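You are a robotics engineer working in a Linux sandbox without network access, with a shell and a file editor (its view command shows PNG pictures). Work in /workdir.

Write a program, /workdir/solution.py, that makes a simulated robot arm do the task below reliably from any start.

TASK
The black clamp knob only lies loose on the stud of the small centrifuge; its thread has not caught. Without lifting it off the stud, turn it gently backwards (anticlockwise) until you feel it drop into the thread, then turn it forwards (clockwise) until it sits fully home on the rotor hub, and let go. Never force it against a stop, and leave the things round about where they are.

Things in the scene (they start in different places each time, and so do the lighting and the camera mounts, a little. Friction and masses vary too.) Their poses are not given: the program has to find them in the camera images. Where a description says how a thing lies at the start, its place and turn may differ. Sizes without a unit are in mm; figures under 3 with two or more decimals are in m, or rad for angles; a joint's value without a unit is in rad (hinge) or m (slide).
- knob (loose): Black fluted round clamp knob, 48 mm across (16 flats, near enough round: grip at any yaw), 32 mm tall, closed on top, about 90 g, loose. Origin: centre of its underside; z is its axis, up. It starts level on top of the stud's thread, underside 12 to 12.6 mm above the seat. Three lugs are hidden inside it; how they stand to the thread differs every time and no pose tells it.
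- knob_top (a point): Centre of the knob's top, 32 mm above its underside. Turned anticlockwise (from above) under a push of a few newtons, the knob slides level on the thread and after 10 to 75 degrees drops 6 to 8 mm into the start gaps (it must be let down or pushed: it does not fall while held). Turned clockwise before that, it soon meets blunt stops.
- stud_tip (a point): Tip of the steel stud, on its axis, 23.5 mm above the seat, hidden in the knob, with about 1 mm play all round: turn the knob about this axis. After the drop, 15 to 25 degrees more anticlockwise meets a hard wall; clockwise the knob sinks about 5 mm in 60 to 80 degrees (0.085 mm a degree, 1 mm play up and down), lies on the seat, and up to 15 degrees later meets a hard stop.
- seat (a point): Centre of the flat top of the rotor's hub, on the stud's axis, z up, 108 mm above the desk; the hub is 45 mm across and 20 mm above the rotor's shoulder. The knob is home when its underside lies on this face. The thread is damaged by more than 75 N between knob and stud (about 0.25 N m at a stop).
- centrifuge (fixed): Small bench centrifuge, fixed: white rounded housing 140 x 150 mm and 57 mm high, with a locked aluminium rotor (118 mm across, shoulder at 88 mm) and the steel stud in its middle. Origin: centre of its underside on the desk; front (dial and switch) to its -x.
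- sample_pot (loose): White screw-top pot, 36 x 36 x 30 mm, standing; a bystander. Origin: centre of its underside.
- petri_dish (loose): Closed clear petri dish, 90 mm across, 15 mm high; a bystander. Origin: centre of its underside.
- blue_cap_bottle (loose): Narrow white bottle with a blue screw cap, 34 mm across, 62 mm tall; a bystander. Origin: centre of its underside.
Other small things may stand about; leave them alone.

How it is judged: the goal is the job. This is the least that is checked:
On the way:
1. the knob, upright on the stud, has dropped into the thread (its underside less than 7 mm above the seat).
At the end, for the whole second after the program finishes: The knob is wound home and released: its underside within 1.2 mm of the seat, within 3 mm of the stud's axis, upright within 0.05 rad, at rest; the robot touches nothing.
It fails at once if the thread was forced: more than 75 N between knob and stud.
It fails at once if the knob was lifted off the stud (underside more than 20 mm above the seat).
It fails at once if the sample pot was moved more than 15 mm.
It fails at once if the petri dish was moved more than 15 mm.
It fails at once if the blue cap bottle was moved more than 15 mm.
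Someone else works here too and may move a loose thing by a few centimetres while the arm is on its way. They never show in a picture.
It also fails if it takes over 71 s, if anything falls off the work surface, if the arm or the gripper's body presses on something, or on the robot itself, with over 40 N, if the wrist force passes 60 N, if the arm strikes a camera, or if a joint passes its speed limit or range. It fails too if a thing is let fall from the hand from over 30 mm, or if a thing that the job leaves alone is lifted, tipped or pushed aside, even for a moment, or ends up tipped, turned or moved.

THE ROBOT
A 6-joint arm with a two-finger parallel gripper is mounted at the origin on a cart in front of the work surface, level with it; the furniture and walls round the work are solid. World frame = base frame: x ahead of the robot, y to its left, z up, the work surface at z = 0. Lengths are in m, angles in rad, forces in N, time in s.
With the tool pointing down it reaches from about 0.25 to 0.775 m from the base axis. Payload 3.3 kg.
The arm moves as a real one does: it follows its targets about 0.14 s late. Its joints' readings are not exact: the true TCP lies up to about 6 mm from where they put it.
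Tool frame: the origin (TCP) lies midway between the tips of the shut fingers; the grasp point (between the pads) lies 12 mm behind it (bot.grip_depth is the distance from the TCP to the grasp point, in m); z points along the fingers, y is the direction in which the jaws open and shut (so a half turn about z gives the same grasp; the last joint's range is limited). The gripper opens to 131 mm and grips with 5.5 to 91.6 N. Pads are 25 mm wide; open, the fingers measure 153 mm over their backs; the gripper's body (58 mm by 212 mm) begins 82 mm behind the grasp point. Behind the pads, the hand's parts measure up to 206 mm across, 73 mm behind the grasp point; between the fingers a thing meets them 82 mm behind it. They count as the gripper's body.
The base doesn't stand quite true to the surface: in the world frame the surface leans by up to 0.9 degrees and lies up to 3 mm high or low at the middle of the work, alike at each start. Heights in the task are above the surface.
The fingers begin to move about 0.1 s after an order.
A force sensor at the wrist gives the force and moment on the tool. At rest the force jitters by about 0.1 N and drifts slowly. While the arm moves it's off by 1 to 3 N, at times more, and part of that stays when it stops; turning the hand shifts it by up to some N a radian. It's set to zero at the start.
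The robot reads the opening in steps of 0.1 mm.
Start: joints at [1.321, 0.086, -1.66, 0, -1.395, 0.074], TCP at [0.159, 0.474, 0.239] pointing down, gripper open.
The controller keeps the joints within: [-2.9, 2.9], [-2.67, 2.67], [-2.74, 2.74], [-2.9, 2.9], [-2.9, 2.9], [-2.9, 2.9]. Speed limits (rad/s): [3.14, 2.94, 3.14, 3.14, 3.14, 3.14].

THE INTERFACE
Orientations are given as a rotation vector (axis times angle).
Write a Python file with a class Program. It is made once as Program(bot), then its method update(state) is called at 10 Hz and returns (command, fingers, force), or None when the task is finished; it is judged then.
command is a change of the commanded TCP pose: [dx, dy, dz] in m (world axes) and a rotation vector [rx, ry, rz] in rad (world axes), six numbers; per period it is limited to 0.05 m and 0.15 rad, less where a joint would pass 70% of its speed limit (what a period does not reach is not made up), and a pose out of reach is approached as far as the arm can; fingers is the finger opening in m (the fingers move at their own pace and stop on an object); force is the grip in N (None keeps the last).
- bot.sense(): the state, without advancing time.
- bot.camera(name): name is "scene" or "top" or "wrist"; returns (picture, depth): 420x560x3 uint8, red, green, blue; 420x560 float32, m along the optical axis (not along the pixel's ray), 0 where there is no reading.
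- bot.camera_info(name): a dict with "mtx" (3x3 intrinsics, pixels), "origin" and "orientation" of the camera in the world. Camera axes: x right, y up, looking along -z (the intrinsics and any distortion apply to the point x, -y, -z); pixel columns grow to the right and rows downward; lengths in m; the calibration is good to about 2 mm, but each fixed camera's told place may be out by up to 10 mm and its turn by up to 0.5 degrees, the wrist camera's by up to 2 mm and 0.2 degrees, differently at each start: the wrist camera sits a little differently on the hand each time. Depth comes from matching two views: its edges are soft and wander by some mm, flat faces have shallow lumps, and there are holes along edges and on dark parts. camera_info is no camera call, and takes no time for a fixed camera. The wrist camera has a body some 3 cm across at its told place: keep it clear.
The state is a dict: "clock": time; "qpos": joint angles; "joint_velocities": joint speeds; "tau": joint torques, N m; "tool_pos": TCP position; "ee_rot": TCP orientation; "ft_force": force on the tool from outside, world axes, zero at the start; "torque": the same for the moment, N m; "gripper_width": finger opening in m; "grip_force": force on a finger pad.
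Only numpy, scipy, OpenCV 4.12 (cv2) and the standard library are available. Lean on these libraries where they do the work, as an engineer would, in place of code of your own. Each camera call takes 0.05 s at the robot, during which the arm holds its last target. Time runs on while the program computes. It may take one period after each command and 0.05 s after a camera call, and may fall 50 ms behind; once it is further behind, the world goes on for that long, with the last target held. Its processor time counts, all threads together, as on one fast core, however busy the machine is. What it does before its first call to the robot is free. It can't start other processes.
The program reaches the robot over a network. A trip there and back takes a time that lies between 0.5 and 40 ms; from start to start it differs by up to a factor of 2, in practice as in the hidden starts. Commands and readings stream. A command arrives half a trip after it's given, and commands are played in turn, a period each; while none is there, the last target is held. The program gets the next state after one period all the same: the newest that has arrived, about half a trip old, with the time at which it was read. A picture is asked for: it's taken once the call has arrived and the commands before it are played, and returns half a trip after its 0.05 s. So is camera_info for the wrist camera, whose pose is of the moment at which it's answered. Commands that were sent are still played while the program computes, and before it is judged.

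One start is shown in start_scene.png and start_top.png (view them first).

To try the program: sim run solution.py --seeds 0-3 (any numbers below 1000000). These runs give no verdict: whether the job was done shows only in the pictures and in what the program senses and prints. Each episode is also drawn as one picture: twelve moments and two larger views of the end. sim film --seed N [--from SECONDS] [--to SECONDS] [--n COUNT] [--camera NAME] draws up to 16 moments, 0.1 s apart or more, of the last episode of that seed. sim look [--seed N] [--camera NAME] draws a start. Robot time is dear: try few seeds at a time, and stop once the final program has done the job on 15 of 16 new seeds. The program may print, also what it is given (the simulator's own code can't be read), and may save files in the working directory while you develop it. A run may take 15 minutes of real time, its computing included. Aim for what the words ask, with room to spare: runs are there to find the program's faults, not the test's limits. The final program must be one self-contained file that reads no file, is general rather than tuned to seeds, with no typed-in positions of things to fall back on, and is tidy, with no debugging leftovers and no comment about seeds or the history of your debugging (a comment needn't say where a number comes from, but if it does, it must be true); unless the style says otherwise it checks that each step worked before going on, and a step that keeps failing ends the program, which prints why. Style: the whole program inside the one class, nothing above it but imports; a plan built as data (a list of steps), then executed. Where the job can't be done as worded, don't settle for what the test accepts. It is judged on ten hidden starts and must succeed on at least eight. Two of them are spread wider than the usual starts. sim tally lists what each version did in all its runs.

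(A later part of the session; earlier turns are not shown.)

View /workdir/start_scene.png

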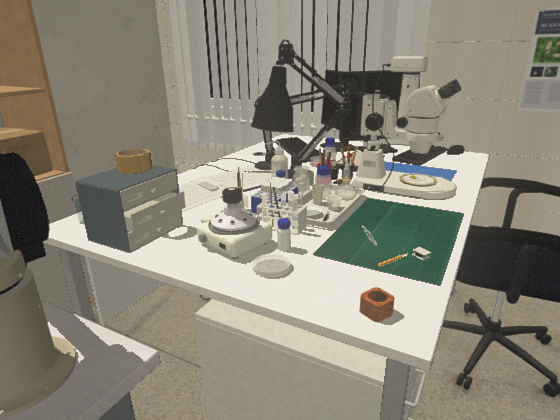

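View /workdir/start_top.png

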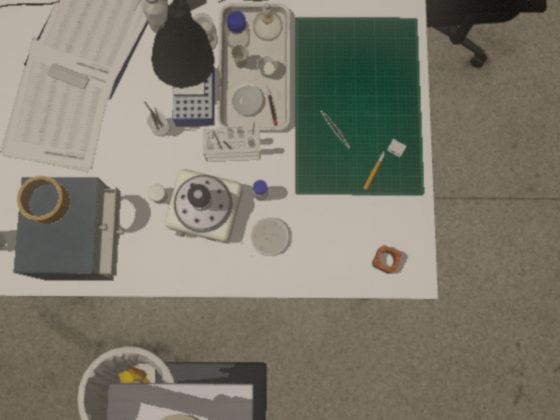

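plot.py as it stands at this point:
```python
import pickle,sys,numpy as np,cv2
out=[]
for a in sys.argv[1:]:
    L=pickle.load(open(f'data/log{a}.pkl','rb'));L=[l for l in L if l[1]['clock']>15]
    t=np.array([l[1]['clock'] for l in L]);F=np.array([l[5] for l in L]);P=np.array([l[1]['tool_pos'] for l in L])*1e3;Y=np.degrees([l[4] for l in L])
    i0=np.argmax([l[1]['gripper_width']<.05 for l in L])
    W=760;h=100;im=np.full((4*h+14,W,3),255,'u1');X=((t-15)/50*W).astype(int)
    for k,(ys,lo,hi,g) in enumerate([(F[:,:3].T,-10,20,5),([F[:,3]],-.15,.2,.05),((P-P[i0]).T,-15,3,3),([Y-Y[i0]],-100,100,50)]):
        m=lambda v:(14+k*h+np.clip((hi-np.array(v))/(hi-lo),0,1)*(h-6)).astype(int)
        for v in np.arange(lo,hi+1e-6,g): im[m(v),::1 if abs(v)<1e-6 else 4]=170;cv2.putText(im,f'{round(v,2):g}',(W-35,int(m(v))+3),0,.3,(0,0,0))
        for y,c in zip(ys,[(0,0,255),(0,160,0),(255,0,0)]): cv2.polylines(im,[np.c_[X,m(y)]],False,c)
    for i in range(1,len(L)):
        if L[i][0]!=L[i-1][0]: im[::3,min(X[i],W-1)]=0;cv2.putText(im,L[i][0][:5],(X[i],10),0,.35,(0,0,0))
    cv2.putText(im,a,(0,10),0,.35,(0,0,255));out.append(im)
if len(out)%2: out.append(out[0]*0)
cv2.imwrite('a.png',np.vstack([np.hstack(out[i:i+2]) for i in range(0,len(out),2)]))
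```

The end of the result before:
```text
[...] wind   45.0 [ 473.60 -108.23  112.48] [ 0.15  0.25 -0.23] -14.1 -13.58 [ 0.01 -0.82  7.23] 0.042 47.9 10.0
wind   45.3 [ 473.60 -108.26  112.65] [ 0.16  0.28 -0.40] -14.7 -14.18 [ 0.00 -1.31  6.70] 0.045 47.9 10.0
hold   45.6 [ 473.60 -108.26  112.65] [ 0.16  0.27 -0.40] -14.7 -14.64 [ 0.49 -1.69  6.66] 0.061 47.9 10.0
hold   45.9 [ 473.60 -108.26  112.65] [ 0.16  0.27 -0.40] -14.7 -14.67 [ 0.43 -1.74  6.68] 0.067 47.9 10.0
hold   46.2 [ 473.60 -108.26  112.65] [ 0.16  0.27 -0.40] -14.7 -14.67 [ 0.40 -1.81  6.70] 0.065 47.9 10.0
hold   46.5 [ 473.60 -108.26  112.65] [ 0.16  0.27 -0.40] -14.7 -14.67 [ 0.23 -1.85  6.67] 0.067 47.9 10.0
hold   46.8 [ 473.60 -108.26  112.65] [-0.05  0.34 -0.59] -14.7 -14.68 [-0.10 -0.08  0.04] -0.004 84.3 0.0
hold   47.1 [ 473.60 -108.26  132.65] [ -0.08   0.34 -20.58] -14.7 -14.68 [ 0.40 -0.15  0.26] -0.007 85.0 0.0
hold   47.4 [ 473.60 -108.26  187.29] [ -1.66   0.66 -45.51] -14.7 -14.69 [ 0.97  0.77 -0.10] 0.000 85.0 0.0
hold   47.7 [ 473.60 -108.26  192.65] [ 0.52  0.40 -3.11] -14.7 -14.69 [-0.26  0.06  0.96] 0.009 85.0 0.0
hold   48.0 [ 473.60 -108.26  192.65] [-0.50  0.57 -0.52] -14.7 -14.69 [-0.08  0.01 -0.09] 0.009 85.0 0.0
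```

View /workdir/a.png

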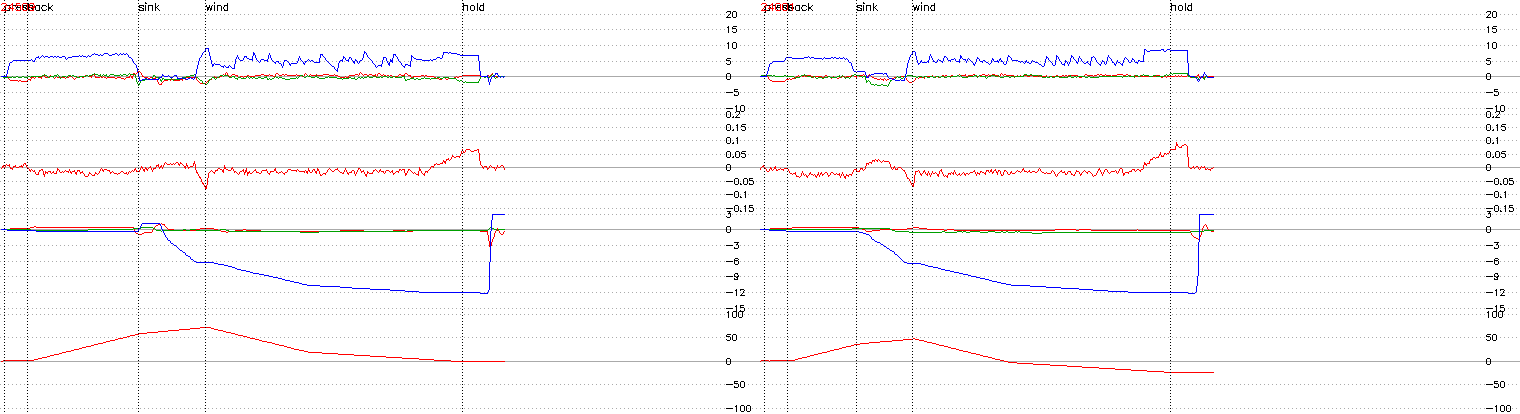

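```bash
cd /workdir; cat > solution.py <<'E'
import cv2
import numpy as np
from scipy.optimize import least_squares
from scipy.spatial.transform import Rotation


class Program:
    """Backs a loose clamp knob into its thread by feel, then winds it home.

    Each step of the plan is a generator that moves the target (pos, yaw,
    fingers) and yields once per control period. Units are m, rad, N and s;
    yaw and torque count anticlockwise, seen from above.
    """

    class StepFailed(Exception):
        """A step's check did not pass."""

    PERIOD = 0.1
    DEADLINE = 66.0

    # The parts.
    KNOB_RADIUS = 0.024
    LOOSE_TOP = 0.152                   # the loose knob's top above the desk
    SHOULDER = 0.088                    # the rotor's shoulder above the desk
    LEAD = 0.085e-3 / np.radians(1)     # sinking per radian wound

    # How far the knob has sunk from where it lay loose.
    TIPPING = 0.001
    IN_THREAD = 0.005
    NEAR_SEAT = 0.011
    ON_SEAT = 0.0123

    # The hand.
    TRAVEL_HEIGHT = 0.33
    VIEW_GAP = 0.06                     # TCP above the knob's top for a picture
    GRASP_BELOW_TOP = 0.015
    OPENING = 0.085
    GRIP = 14.0

    # Turning by feel.
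    PUSH_BAND = (4.5, 9.0)
    RESTING = 2.5                       # least push that shows the knob is supported
    BRISK = np.radians(0.8)             # per period
    GENTLE = np.radians(0.25)           # per period
    SNUG_TORQUE = 0.05
    STOP_TORQUE = 0.09

    def __init__(self, bot):
        self.bot = bot
        self.plan = [  # name, step, tries
            ("find the knob", self.find_knob, 3),
            ("travel to the knob", self.travel, 2),
            ("measure the knob", self.measure_knob, 2),
            ("grip the knob", self.grip_knob, 2),
            ("turn back until it drops", self.turn_back, 2),
            ("wind it home", self.wind_home, 2),
            ("let go", self.let_go, 2),
            ("check that it is home", self.check_home, 2),
        ]
        self.state = None
        self.axis = np.array([0.0, 0.0, 1.0])
        self.fingers = self.OPENING
        self.at_knob = False
        self.runner = self.execute()

    # ---- Running the plan

    def update(self, state):
        self.state = state
        try:
            next(self.runner)
        except StopIteration:
            return None
        tilt = Rotation.from_rotvec(np.cross([0, 0, 1], self.axis))
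        rot = tilt * Rotation.from_euler("ZX", [self.yaw, np.pi])
        command = np.r_[self.pos - self.sent_pos, (rot * self.sent_rot.inv()).as_rotvec()]
        self.sent_pos, self.sent_rot = self.pos.copy(), rot
        return command, self.fingers, self.GRIP

    def execute(self):
        self.adopt_measured_pose()
        for name, step, tries in self.plan:
            for attempt in range(1, tries + 1):
                try:
                    for _ in step():
                        yield
                        self.check(self.state["clock"] < self.DEADLINE, "time is up")
                    break
                except self.StepFailed as why:
                    print(f"'{name}' failed, try {attempt} of {tries}: {why}")
            else:
                print(f"Stopped: could not {name}.")
                if self.at_knob:
                    yield from self.withdraw()
                return
        print("The knob is home and released.")

    def check(self, condition, why):
        if not condition:
            raise self.StepFailed(why)

    # ---- The steps

    def find_knob(self):
        """Search the top camera's height map for a knob-high disc in a rotor-high ring."""
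        yield
        points = self.cloud("top")
        points = points[(np.hypot(*points[:, :2].T) < 0.8) & (points[:, 0] > 0.2)]
        desk = self.fit_desk(points)
        cell = 0.003
        corner = points[:, :2].min(0)
        index = ((points[:, :2] - corner) / cell).astype(int)
        heights = np.full(index.max(0) + 1, -1.0)
        np.maximum.at(heights, tuple(index.T), points[:, 2] - points[:, :2] @ desk[:2] - desk[2])
        radius = np.hypot(*np.mgrid[-20:21, -20:21]) * cell

        def share(low, high, region):
            mask = ((heights > low) & (heights < high)).astype(np.float32)
            return cv2.filter2D(mask, -1, region / region.sum(), borderType=cv2.BORDER_CONSTANT)

        disc = share(self.LOOSE_TOP - 0.02, self.LOOSE_TOP + 0.015, radius < self.KNOB_RADIUS)
        ring = share(self.SHOULDER - 0.03, self.SHOULDER + 0.015, (radius > 0.032) & (radius < 0.055))
        score = disc * ring
        self.check(score.max() > 0.2, "no knob on a rotor is in view")
        xy = corner + (np.array(np.unravel_index(score.argmax(), score.shape)) + 0.5) * cell
        self.knob = np.r_[xy, self.LOOSE_TOP]
        self.bearing = np.arctan2(xy[1], xy[0])

    def travel(self):
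        yield from self.move(np.r_[self.pos[:2], self.TRAVEL_HEIGHT], self.yaw)
        yield from self.move(np.r_[self.knob[:2], self.TRAVEL_HEIGHT], self.bearing + np.pi / 2, 0.25)
        yield from self.settle()

    def measure_knob(self):
        """Look from two opposite yaws, which cancels the wrist camera's mounting error.

        The half turn between them also shows how the force sensor's zero shifts with yaw.
        """
        centres, desks, yaws, wrenches = [], [], [], []
        for side in (1, -1):
            view = self.knob + [0, 0, self.VIEW_GAP]
            for motion in (self.move(view, self.bearing + side * np.pi / 2), self.settle()):
                for _ in motion:
                    yaws.append(self.hand_yaw())
                    wrenches.append(self.wrench())
                    yield
            self.knob, desk = self.look_at_knob()
            centres.append(self.knob)
            desks.append(desk)
        self.check(np.linalg.norm(centres[0] - centres[1]) < 0.012, "the two views disagree")
        self.knob = np.mean(centres, axis=0)
        normal = np.r_[-np.mean(desks, axis=0)[:2], 1]
        self.axis = normal / np.linalg.norm(normal)
        self.sensor_zero = np.linalg.lstsq(self.harmonics(np.array(yaws)).T, wrenches, rcond=None)[0]

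    def grip_knob(self):
        self.fingers = self.OPENING
        yield from self.wait(0.3)
        yield from self.move(self.knob + 0.02 * self.axis, self.bearing)
        self.at_knob = True
        grasp = self.knob - (self.GRASP_BELOW_TOP + self.bot.grip_depth) * self.axis
        for _ in self.move(grasp, self.bearing, 0.04):
            yield
            self.check(self.load()[2] < 12, "the fingers met something on the way down")
        yield from self.settle()
        idle = []
        for _ in self.wait(0.6):
            idle.append(self.load())
            yield
        self.sensor_zero[0] += np.mean(idle, axis=0)
        for opening in np.linspace(2 * self.KNOB_RADIUS + 0.008, 2 * self.KNOB_RADIUS - 0.008, 9):
            self.fingers = opening
            yield
        yield from self.wait(0.6)
        self.check_grip()
        self.loose_z = self.state["tool_pos"][2]

    def turn_back(self):
        """Turn anticlockwise under a light push until the knob has dropped and rests again.

        The push fades while the lugs are still on the edges of the gaps, so the turn
        goes on gently for a few degrees, and beyond that only if the knob hangs up.
        """
        for _ in self.wait(1.0):
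            self.comply()
            yield
        start_yaw = edge_yaw = self.yaw
        blocked = 0.0
        while True:
            push, torque = self.load()[2:]
            resting = push > self.RESTING
            if resting and self.sunk() > self.IN_THREAD:
                return
            if torque < -self.STOP_TORQUE:
                self.yaw -= self.GENTLE
                blocked += self.PERIOD
            elif resting and self.sunk() < self.TIPPING:
                self.yaw += self.BRISK
                edge_yaw = self.yaw
            elif resting or torque > 0.025 or self.yaw - edge_yaw < np.radians(7):
                self.yaw += self.GENTLE
            self.comply()
            yield
            self.check_grip()
            self.check(blocked < 1.5, "the knob meets a stop without having dropped")
            self.check(self.yaw - start_yaw < np.radians(100), "the knob does not drop")
            self.check(self.sunk() < self.ON_SEAT + 0.002, "the hand sinks without the knob coming to rest")

    def wind_home(self):
        """Follow the thread clockwise, slowly near the seat, until the knob feels snug."""
        start_yaw = self.yaw
        snug_periods = 0
        while snug_periods < 2:
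            push, torque = self.load()[2:]
            near_seat = self.sunk() > self.NEAR_SEAT
            snug_periods = snug_periods + 1 if near_seat and torque > self.SNUG_TORQUE else 0
            if not near_seat and torque > self.STOP_TORQUE:
                yield from self.ease_off()
                raise self.StepFailed("the knob meets a stop above the seat")
            if not snug_periods:
                turn = self.GENTLE if near_seat or torque > self.SNUG_TORQUE else self.BRISK
                self.yaw -= turn
                if push < self.PUSH_BAND[1] - 2:
                    self.pos = self.pos - turn * self.LEAD * self.axis
            self.comply()
            yield
            self.check_grip()
            self.check(start_yaw - self.yaw < np.radians(125), "the knob never becomes snug")

    def let_go(self):
        yield from self.withdraw()
        self.check(self.state["gripper_width"] > self.OPENING - 0.01, "the fingers did not open")
        yield from self.settle()

    def check_home(self):
        yield
        sunk = self.knob[2] - self.look_at_knob()[0][2]
        self.check(abs(sunk - self.ON_SEAT) < 0.001,
                   f"the knob has sunk {sunk * 1e3:.1f} mm, not about {self.ON_SEAT * 1e3:.1f} mm")

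    # ---- Moving

    def wait(self, seconds):
        for _ in range(round(seconds / self.PERIOD)):
            yield

    def move(self, pos, yaw, speed=0.15):
        """Ease the target to a pose, on an arc about the base."""
        start, end = (np.array([np.hypot(p[0], p[1]), np.arctan2(p[1], p[0]), p[2], angle])
                      for p, angle in ((self.pos, self.yaw), (pos, yaw)))
        change = end - start
        length = np.linalg.norm(change[:3] * [1, max(start[0], end[0]), 1])
        seconds = max(length / speed, abs(change[3]) / 0.85, 0.4)
        for phase in np.linspace(0, np.pi, int(seconds / self.PERIOD) + 2)[1:]:
            radius, bearing, z, self.yaw = start + change * (1 - np.cos(phase)) / 2
            self.pos = np.array([radius * np.cos(bearing), radius * np.sin(bearing), z])
            yield

    def settle(self):
        """Wait for the arm to come to rest, and check that it has reached its target."""
        yield from self.wait(0.6)
        miss = np.linalg.norm(self.state["tool_pos"] - self.pos)
        twist = (Rotation.from_rotvec(self.state["ee_rot"]) * self.sent_rot.inv()).magnitude()
        if miss > 0.005 or twist > 0.05:
            self.adopt_measured_pose()
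            raise self.StepFailed("the arm did not reach its target")

    def adopt_measured_pose(self):
        self.pos, self.yaw = np.array(self.state["tool_pos"]), self.hand_yaw()
        self.sent_pos, self.sent_rot = self.pos.copy(), Rotation.from_rotvec(self.state["ee_rot"])

    def comply(self):
        """Give way to side forces and keep the downward push within its band."""
        force = self.load()[:3]
        excess = force - np.clip(force, [-0.7, -0.7, self.PUSH_BAND[0]], [0.7, 0.7, self.PUSH_BAND[1]])
        self.pos = self.pos + np.array([2e-5, 2e-5, 5e-5]) * np.clip(excess, -10, 10)

    def ease_off(self):
        """Turn a little anticlockwise, away from a stop, and let the knob settle."""
        for _ in self.wait(1.5):
            self.yaw += self.GENTLE
            self.comply()
            yield

    def withdraw(self):
        self.fingers = self.OPENING
        yield from self.wait(0.7)
        yield from self.move(self.knob + [0, 0, self.VIEW_GAP], self.yaw, 0.08)
        self.at_knob = False

    # ---- Feeling

    def hand_yaw(self):
        x = Rotation.from_rotvec(self.state["ee_rot"]).apply([1, 0, 0])
        return np.arctan2(x[1], x[0])

    def sunk(self):
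        return self.loose_z - self.state["tool_pos"][2]

    def wrench(self):
        return np.r_[self.state["ft_force"], self.state["torque"][2]]

    @staticmethod
    def harmonics(yaw):
        return np.array([np.ones_like(yaw), np.cos(yaw), np.sin(yaw)])

    def load(self):
        """Force on the hand and torque about the vertical, less the sensor's zero at this yaw."""
        return self.wrench() - self.harmonics(self.hand_yaw()) @ self.sensor_zero

    def check_grip(self):
        self.check(abs(self.state["gripper_width"] - 2 * self.KNOB_RADIUS) < 0.003,
                   "the fingers do not hold the knob")

    # ---- Seeing

    def cloud(self, camera):
        """The camera's depth readings as points in the world."""
        _, depth = self.bot.camera(camera)
        info = self.bot.camera_info(camera)
        rows, cols = np.nonzero(depth)
        rays = np.c_[cols, rows, np.ones(len(rows))] @ np.linalg.inv(info["mtx"]).T
        points = rays * depth[rows, cols, None] * [1, -1, -1]
        return Rotation.from_rotvec(info["orientation"]).apply(points) + info["origin"]

    def fit_desk(self, points):
        """The coefficients (a, b, c) of the desk's plane z = a x + b y + c."""
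        points = points[np.abs(points[:, 2]) < 0.03][::7]
        self.check(len(points) > 300, "the desk is not in view")
        design = np.c_[points[:, :2], np.ones(len(points))]
        keep = np.ones(len(points), bool)
        for _ in range(6):
            plane = np.linalg.lstsq(design[keep], points[keep, 2], rcond=None)[0]
            error = points[:, 2] - design @ plane
            keep = np.abs(error) < 2 * error[keep].std()
        return plane

    def look_at_knob(self):
        """The centre of the knob's top and the desk's plane, from the wrist camera."""
        points = self.cloud("wrist")
        offset = np.linalg.norm(points[:, :2] - self.knob[:2], axis=1)
        top = points[(offset < 0.06) & (np.abs(points[:, 2] - self.knob[2]) < 0.025)]
        self.check(len(top) > 500, "the wrist camera does not see the knob")
        top = top[np.abs(top[:, 2] - np.median(top[:, 2])) < 0.004]
        top = top[np.linalg.norm(top[:, :2] - np.median(top[:, :2], axis=0), axis=1) < 0.03]
        self.check(len(top) > 400, "the knob has no flat top in view")
        rim = top[cv2.convexHull(top[:, :2].astype(np.float32), returnPoints=False).ravel(), :2]
        circle = least_squares(lambda c: np.linalg.norm(rim - c[:2], axis=1) - c[2],
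                               np.r_[rim.mean(0), self.KNOB_RADIUS], loss="soft_l1", f_scale=0.0005).x
        self.check(abs(circle[2] - self.KNOB_RADIUS) < 0.004, "what is seen is not the knob's size")
        return np.r_[circle[:2], np.percentile(top[:, 2], 90)], self.fit_desk(points[offset < 0.3])
E
cat > wrap.txt <<'E'

import pickle
Base=Program
class Program(Base):
    log=None
    def __init__(s,bot):
        Base.__init__(s,bot);s.looks=[]
        def tag(n,f):
            def g():
                s.name=f.__name__;return f()
            return g
        s.plan=[(n,tag(n,f),k) for n,f,k in s.plan]
    def look_at_knob(s):
        r=Base.look_at_knob(s);s.looks.append(r[0]);return r
    def update(s,st):
        if s.log is None:
            s.log=[];s.id=round(s.bot.camera_info('top')['origin'][0]*1e5)
        r=Base.update(s,st)
        try: f=s.load()
        except Exception: f=np.zeros(4)
        s.log.append((getattr(s,'name',''),st,s.pos.copy(),s.yaw,s.hand_yaw(),f))
        if r is None:
            pickle.dump(s.log,open(f'data/log{s.id}.pkl','wb'))
            o=f'log {s.id} at {s.knob.round(3)}'
            for n in ('turn_back','wind_home'):
                L=[l for l in s.log if l[0]==n]
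                if L:
                    F=np.array([l[5] for l in L]);o+=f" | {n} {np.degrees(L[-1][3]-L[0][3]):.0f}deg sunk {(s.loose_z-L[-1][1]['tool_pos'][2])*1e3:.1f} tq {F[:,3].min():.2f}..{F[:,3].max():.2f}"
            print(o,'cam',round((s.looks[1][2]-s.looks[-1][2])*1e3,2))
        return r
E
cat solution.py wrap.txt > dev.py; sim run dev.py --seeds 2-7 | tee out.txt; python3 plot.py $(grep -oP 'log \K\d+' out.txt)
```

View /workdir/a.png

```text
seed 2: ran (44.62 s, 0.14 s of it while the program computed)
  peaks (forces smoothed over 0.04 s; joint_speed as a share of its limit): {'wrist_N': 9.43, 'joint_speed': 0.42}
  printed:
    The knob is home and released.
    log 22939 at [ 0.467 -0.15   0.15 ] | turn_back 63deg sunk 6.5 tq -0.04..0.03 | wind_home -67deg sunk 12.1 tq -0.03..0.06 cam 11.97
seed 3: ran (42.29 s, 0.11 s of it while the program computed)
  peaks (forces smoothed over 0.04 s; joint_speed as a share of its limit): {'wrist_N': 10.21, 'joint_speed': 0.42}
  printed:
    The knob is home and released.
    log 24425 at [ 0.455 -0.142  0.151] | turn_back 47deg sunk 6.3 tq -0.04..0.03 | wind_home -69deg sunk 12.1 tq -0.04..0.06 cam 11.94
seed 4: ran (42.39 s, 0.22 s of it while the program computed)
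  peaks (forces smoothed over 0.04 s; joint_speed as a share of its limit): {'wrist_N': 9.63, 'joint_speed': 0.42}
  printed:
    The knob is home and released.
    log 24309 at [ 0.521 -0.049  0.149] | turn_back 47deg sunk 6.5 tq -0.03..0.03 | wind_home -67deg sunk 12.1 tq -0.03..0.07 cam 12.02
seed 5: ran (43.57 s, 0.37 s of it while the program computed)
  peaks (forces smoothed over 0.04 s; joint_speed as a share of its limit): {'wrist_N': 8.47, 'joint_speed': 0.42}
  printed:
    The knob is home and released.
    log 21839 at [ 0.47  -0.032  0.149] | turn_back 59deg sunk 6.5 tq -0.04..0.04 | wind_home -67deg sunk 12.1 tq -0.03..0.07 cam 12.04
seed 6: ran (40.7 s, 0.12 s of it while the program computed)
  peaks (forces smoothed over 0.04 s; joint_speed as a share of its limit): {'wrist_N': 8.33, 'joint_speed': 0.42}
  printed:
    The knob is home and released.
    log 22436 at [ 0.479 -0.167  0.151] | turn_back 30deg sunk 6.3 tq -0.03..0.04 | wind_home -70deg sunk 12.1 tq -0.04..0.06 cam 12.04
seed 7: ran (44.44 s, 0.06 s of it while the program computed)
  peaks (forces smoothed over 0.04 s; joint_speed as a share of its limit): {'wrist_N': 8.13, 'joint_speed': 0.42}
  printed:
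    The knob is home and released.
    log 24036 at [ 0.503 -0.09   0.151] | turn_back 59deg sunk 6.4 tq -0.04..0.03 | wind_home -70deg sunk 12.1 tq -0.04..0.05 cam 11.92
seed 2 drawn, picture: /workdir/pics/film_21_2.png
seed 3 drawn, picture: /workdir/pics/film_21_3.png
seed 4 drawn, picture: /workdir/pics/film_21_4.png
seed 5 drawn, picture: /workdir/pics/film_21_5.png
seed 6 drawn, picture: /workdir/pics/film_21_6.png
seed 7 drawn, picture: /workdir/pics/film_21_7.png
6 run
```

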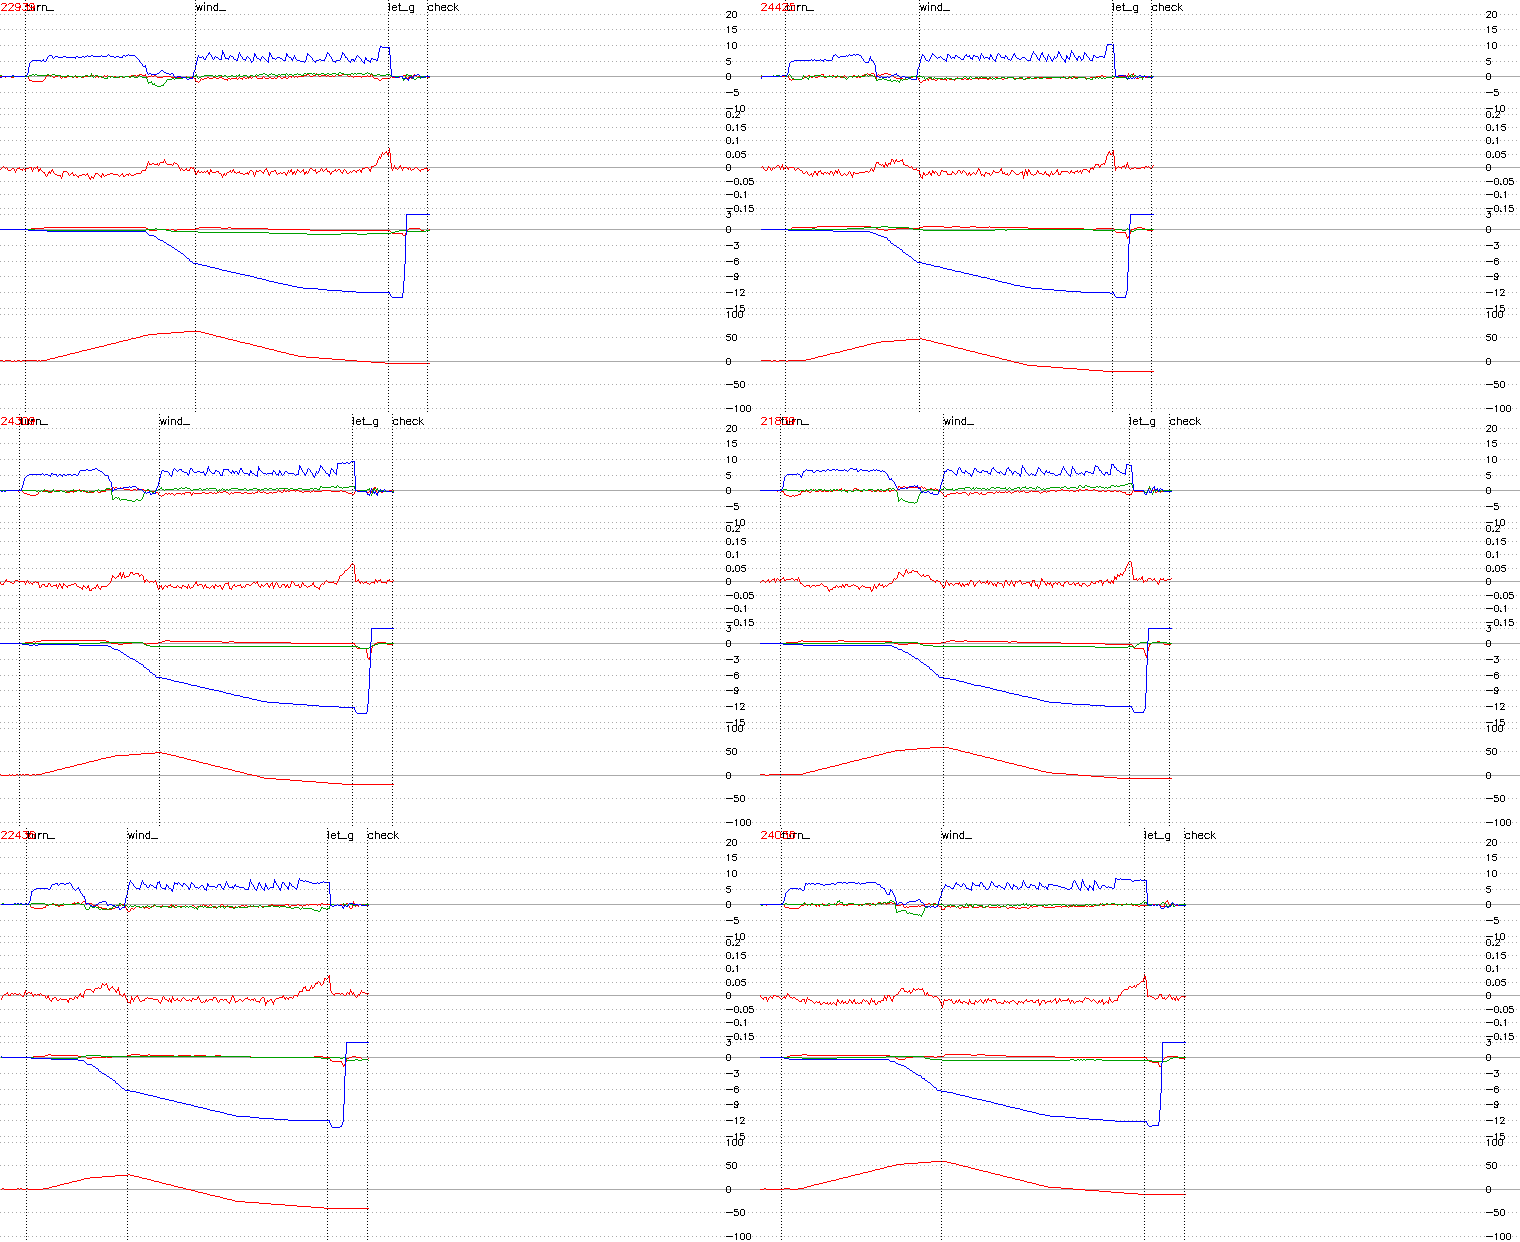

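```bash
cd /workdir; python3 - <<'E'
s=open('solution.py').read()
def r(a,b):
    global s
    assert s.count(a)==1,a
    s=s.replace(a,b)
r("start_yaw = edge_yaw = self.yaw","edge_yaw = self.yaw")
r("self.yaw - start_yaw < np.radians(100)","self.yaw - self.bearing < np.radians(100)")
r("        start_yaw = self.yaw\n","")
r("start_yaw - self.yaw < np.radians(125)","self.bearing - self.yaw < np.radians(110)")
r('''        print("The knob is home and released.")\n''','')
r('''not about {self.ON_SEAT * 1e3:.1f} mm")\n''','''not about {self.ON_SEAT * 1e3:.1f} mm")
        print(f"The knob is home and released: it sank {sunk * 1e3:.1f} mm, "
              f"under at most {self.peak_torque:.2f} N m.")\n''')
r("        self.at_knob = False\n        self.runner","        self.at_knob = False\n        self.peak_torque = 0.0\n        self.runner")
r('''        force = self.load()[:3]
''','''        *force, torque = self.load()
        self.peak_torque = max(self.peak_torque, abs(torque))
''')
open('solution.py','w').write(s)
E
sim run solution.py --seeds 100-107
```

View /workdir/pics/film_21_5.png

```text
seed 100: ran (43.88 s, 0.3 s of it while the program computed)
  peaks (forces smoothed over 0.04 s; joint_speed as a share of its limit): {'wrist_N': 11.33, 'joint_speed': 0.43}
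  printed:
    The knob is home and released: it sank 12.0 mm, under at most 0.07 N m.
seed 101: ran (44.63 s, 0.24 s of it while the program computed)
  peaks (forces smoothed over 0.04 s; joint_speed as a share of its limit): {'wrist_N': 7.98, 'joint_speed': 0.42}
  printed:
    The knob is home and released: it sank 12.0 mm, under at most 0.06 N m.
seed 102: ran (43.22 s, 0.16 s of it while the program computed)
  peaks (forces smoothed over 0.04 s; joint_speed as a share of its limit): {'wrist_N': 10.27, 'joint_speed': 0.42}
  printed:
    The knob is home and released: it sank 12.0 mm, under at most 0.05 N m.
seed 103: ran (42.44 s, 0.26 s of it while the program computed)
  peaks (forces smoothed over 0.04 s; joint_speed as a share of its limit): {'wrist_N': 9.76, 'joint_speed': 0.42}
  printed:
    The knob is home and released: it sank 12.1 mm, under at most 0.06 N m.
seed 104: ran (42.68 s, 0.23 s of it while the program computed)
  peaks (forces smoothed over 0.04 s; joint_speed as a share of its limit): {'wrist_N': 8.32, 'joint_speed': 0.42}
  printed:
    The knob is home and released: it sank 12.0 mm, under at most 0.06 N m.
seed 105: ran (41.6 s, 0.21 s of it while the program computed)
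  peaks (forces smoothed over 0.04 s; joint_speed as a share of its limit): {'wrist_N': 11.05, 'joint_speed': 0.42}
  printed:
    The knob is home and released: it sank 12.1 mm, under at most 0.08 N m.
seed 106: ran (43.68 s, 0.17 s of it while the program computed)
  peaks (forces smoothed over 0.04 s; joint_speed as a share of its limit): {'wrist_N': 8.8, 'joint_speed': 0.42}
  printed:
    The knob is home and released: it sank 12.0 mm, under at most 0.06 N m.
seed 107: ran (42.35 s, 0.09 s of it while the program computed)
  peaks (forces smoothed over 0.04 s; joint_speed as a share of its limit): {'wrist_N': 9.27, 'joint_speed': 0.43}
  printed:
    The knob is home and released: it sank 12.0 mm, under at most 0.06 N m.
seed 100 drawn, picture: /workdir/pics/film_29_100.png
seed 101 drawn, picture: /workdir/pics/film_29_101.png
seed 102 drawn, picture: /workdir/pics/film_29_102.png
seed 103 drawn, picture: /workdir/pics/film_29_103.png
seed 104 drawn, picture: /workdir/pics/film_29_104.png
seed 105 drawn, picture: /workdir/pics/film_29_105.png
seed 106 drawn, picture: /workdir/pics/film_29_106.png
seed 107 drawn, picture: /workdir/pics/film_29_107.png
8 run
```

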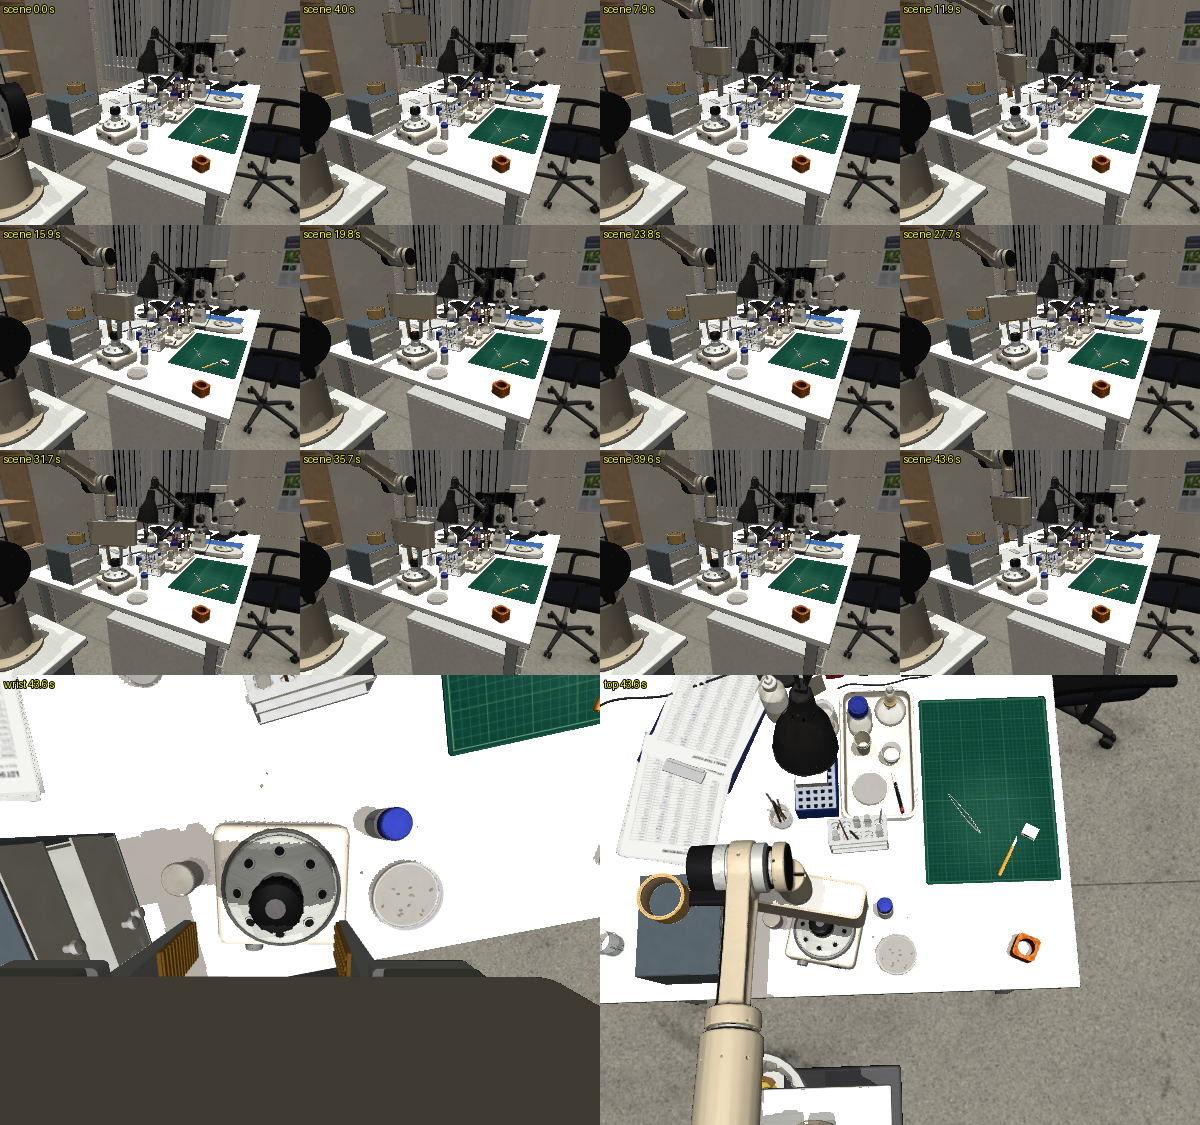

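```bash
cd /workdir; sim run solution.py --seeds 5008-5015; sim tally; python3 - <<'E'
import cv2,glob,numpy as np
fs=sorted(glob.glob('pics/film_*_10?.png')+glob.glob('pics/film_*_50??.png'))
T=[cv2.resize(cv2.imread(f)[675:,:600],(400,300)) for f in fs]
cv2.imwrite('a.png',np.vstack([np.hstack(T[i:i+4]) for i in range(0,16,4)]))
E
```

View /workdir/a.png

```text
seed 5008: ran (43.55 s, 0.28 s of it while the program computed)
  peaks (forces smoothed over 0.04 s; joint_speed as a share of its limit): {'wrist_N': 9.25, 'joint_speed': 0.42}
  printed:
    The knob is home and released: it sank 12.1 mm, under at most 0.08 N m.
seed 5009: ran (43.68 s, 0.12 s of it while the program computed)
  peaks (forces smoothed over 0.04 s; joint_speed as a share of its limit): {'wrist_N': 7.41, 'joint_speed': 0.43}
  printed:
    The knob is home and released: it sank 12.0 mm, under at most 0.06 N m.
seed 5010: ran (43.08 s, 0.29 s of it while the program computed)
  peaks (forces smoothed over 0.04 s; joint_speed as a share of its limit): {'wrist_N': 9.05, 'joint_speed': 0.42}
  printed:
    The knob is home and released: it sank 12.1 mm, under at most 0.05 N m.
seed 5011: ran (40.68 s, 0.17 s of it while the program computed)
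  peaks (forces smoothed over 0.04 s; joint_speed as a share of its limit): {'wrist_N': 8.61, 'joint_speed': 0.42}
  printed:
    The knob is home and released: it sank 12.0 mm, under at most 0.07 N m.
seed 5012: ran (44.27 s, 0.25 s of it while the program computed)
  peaks (forces smoothed over 0.04 s; joint_speed as a share of its limit): {'wrist_N': 7.66, 'joint_speed': 0.42}
  printed:
    The knob is home and released: it sank 12.0 mm, under at most 0.07 N m.
seed 5013: ran (39.31 s, 0.12 s of it while the program computed)
  peaks (forces smoothed over 0.04 s; joint_speed as a share of its limit): {'wrist_N': 7.95, 'joint_speed': 0.43}
  printed:
    The knob is home and released: it sank 12.2 mm, under at most 0.06 N m.
seed 5014: ran (39.64 s, 0.18 s of it while the program computed)
  peaks (forces smoothed over 0.04 s; joint_speed as a share of its limit): {'wrist_N': 8.69, 'joint_speed': 0.43}
  printed:
    The knob is home and released: it sank 11.9 mm, under at most 0.05 N m.
seed 5015: ran (44.41 s, 0.2 s of it while the program computed)
  peaks (forces smoothed over 0.04 s; joint_speed as a share of its limit): {'wrist_N': 8.94, 'joint_speed': 0.42}
  printed:
    The knob is home and released: it sank 12.0 mm, under at most 0.08 N m.
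seed 5008 drawn, picture: /workdir/pics/film_37_5008.png
seed 5009 drawn, picture: /workdir/pics/film_37_5009.png
seed 5010 drawn, picture: /workdir/pics/film_37_5010.png
seed 5011 drawn, picture: /workdir/pics/film_37_5011.png
seed 5012 drawn, picture: /workdir/pics/film_37_5012.png
seed 5013 drawn, picture: /workdir/pics/film_37_5013.png
seed 5014 drawn, picture: /workdir/pics/film_37_5014.png
seed 5015 drawn, picture: /workdir/pics/film_37_5015.png
8 run
version 1, cap.py: 8 runs, on seeds 0-7; peak wrist force 0 N, highest fall 0 mm, largest shift of a thing to be left alone 0 mm
version 2, cap2.py: 3 runs, on seeds 0-1,6; peak wrist force 1 N, highest fall 0 mm, largest shift of a thing to be left alone 0 mm
version 3, dev.py: 2 runs, on seeds 0-1; peak wrist force 8 N, highest fall 0 mm, largest shift of a thing to be left alone 0 mm
version 4, dev.py: 2 runs, on seeds 0-1; peak wrist force 9 N, highest fall 0 mm, largest shift of a thing to be left alone 0 mm
version 5, dev.py: 6 runs, on seeds 2-7; peak wrist force 10 N, highest fall 0 mm, largest shift of a thing to be left alone 0 mm
version 6, solution.py as it stands: 16 runs, on seeds 100-107,5008-5015; peak wrist force 11 N, highest fall 0 mm, largest shift of a thing to be left alone 0 mm
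```

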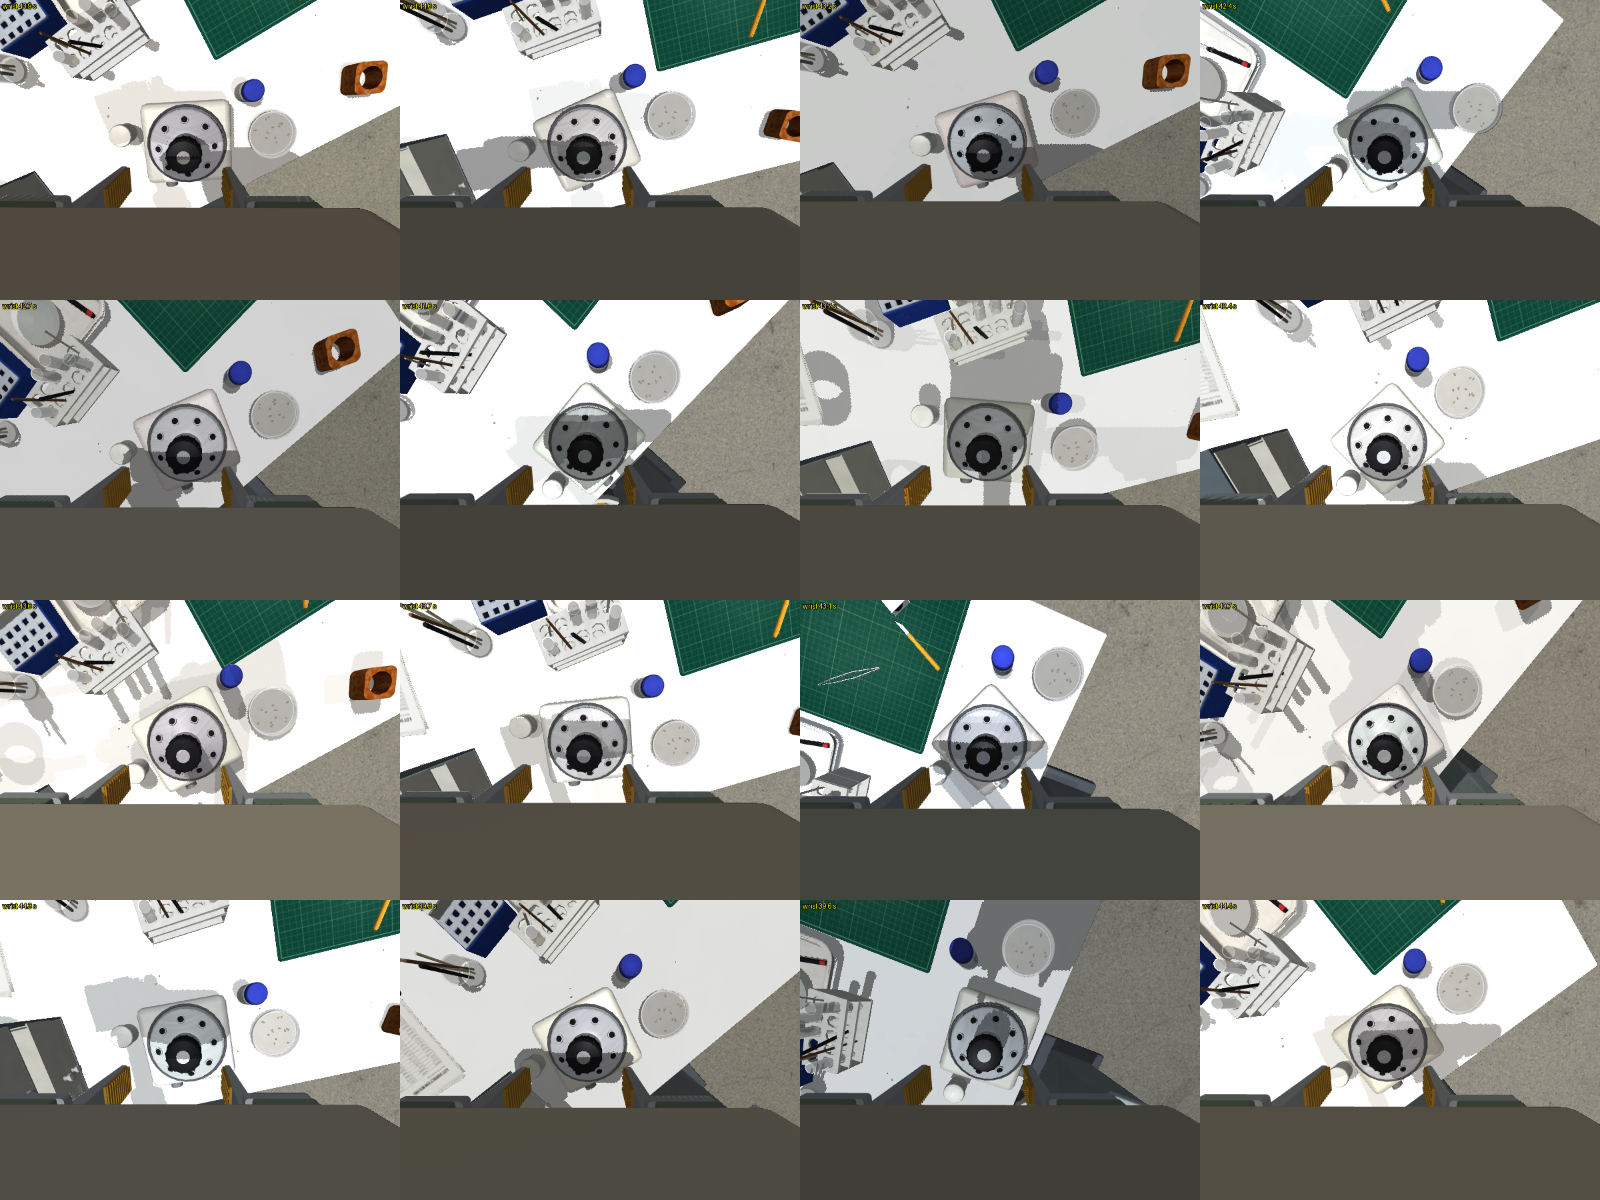

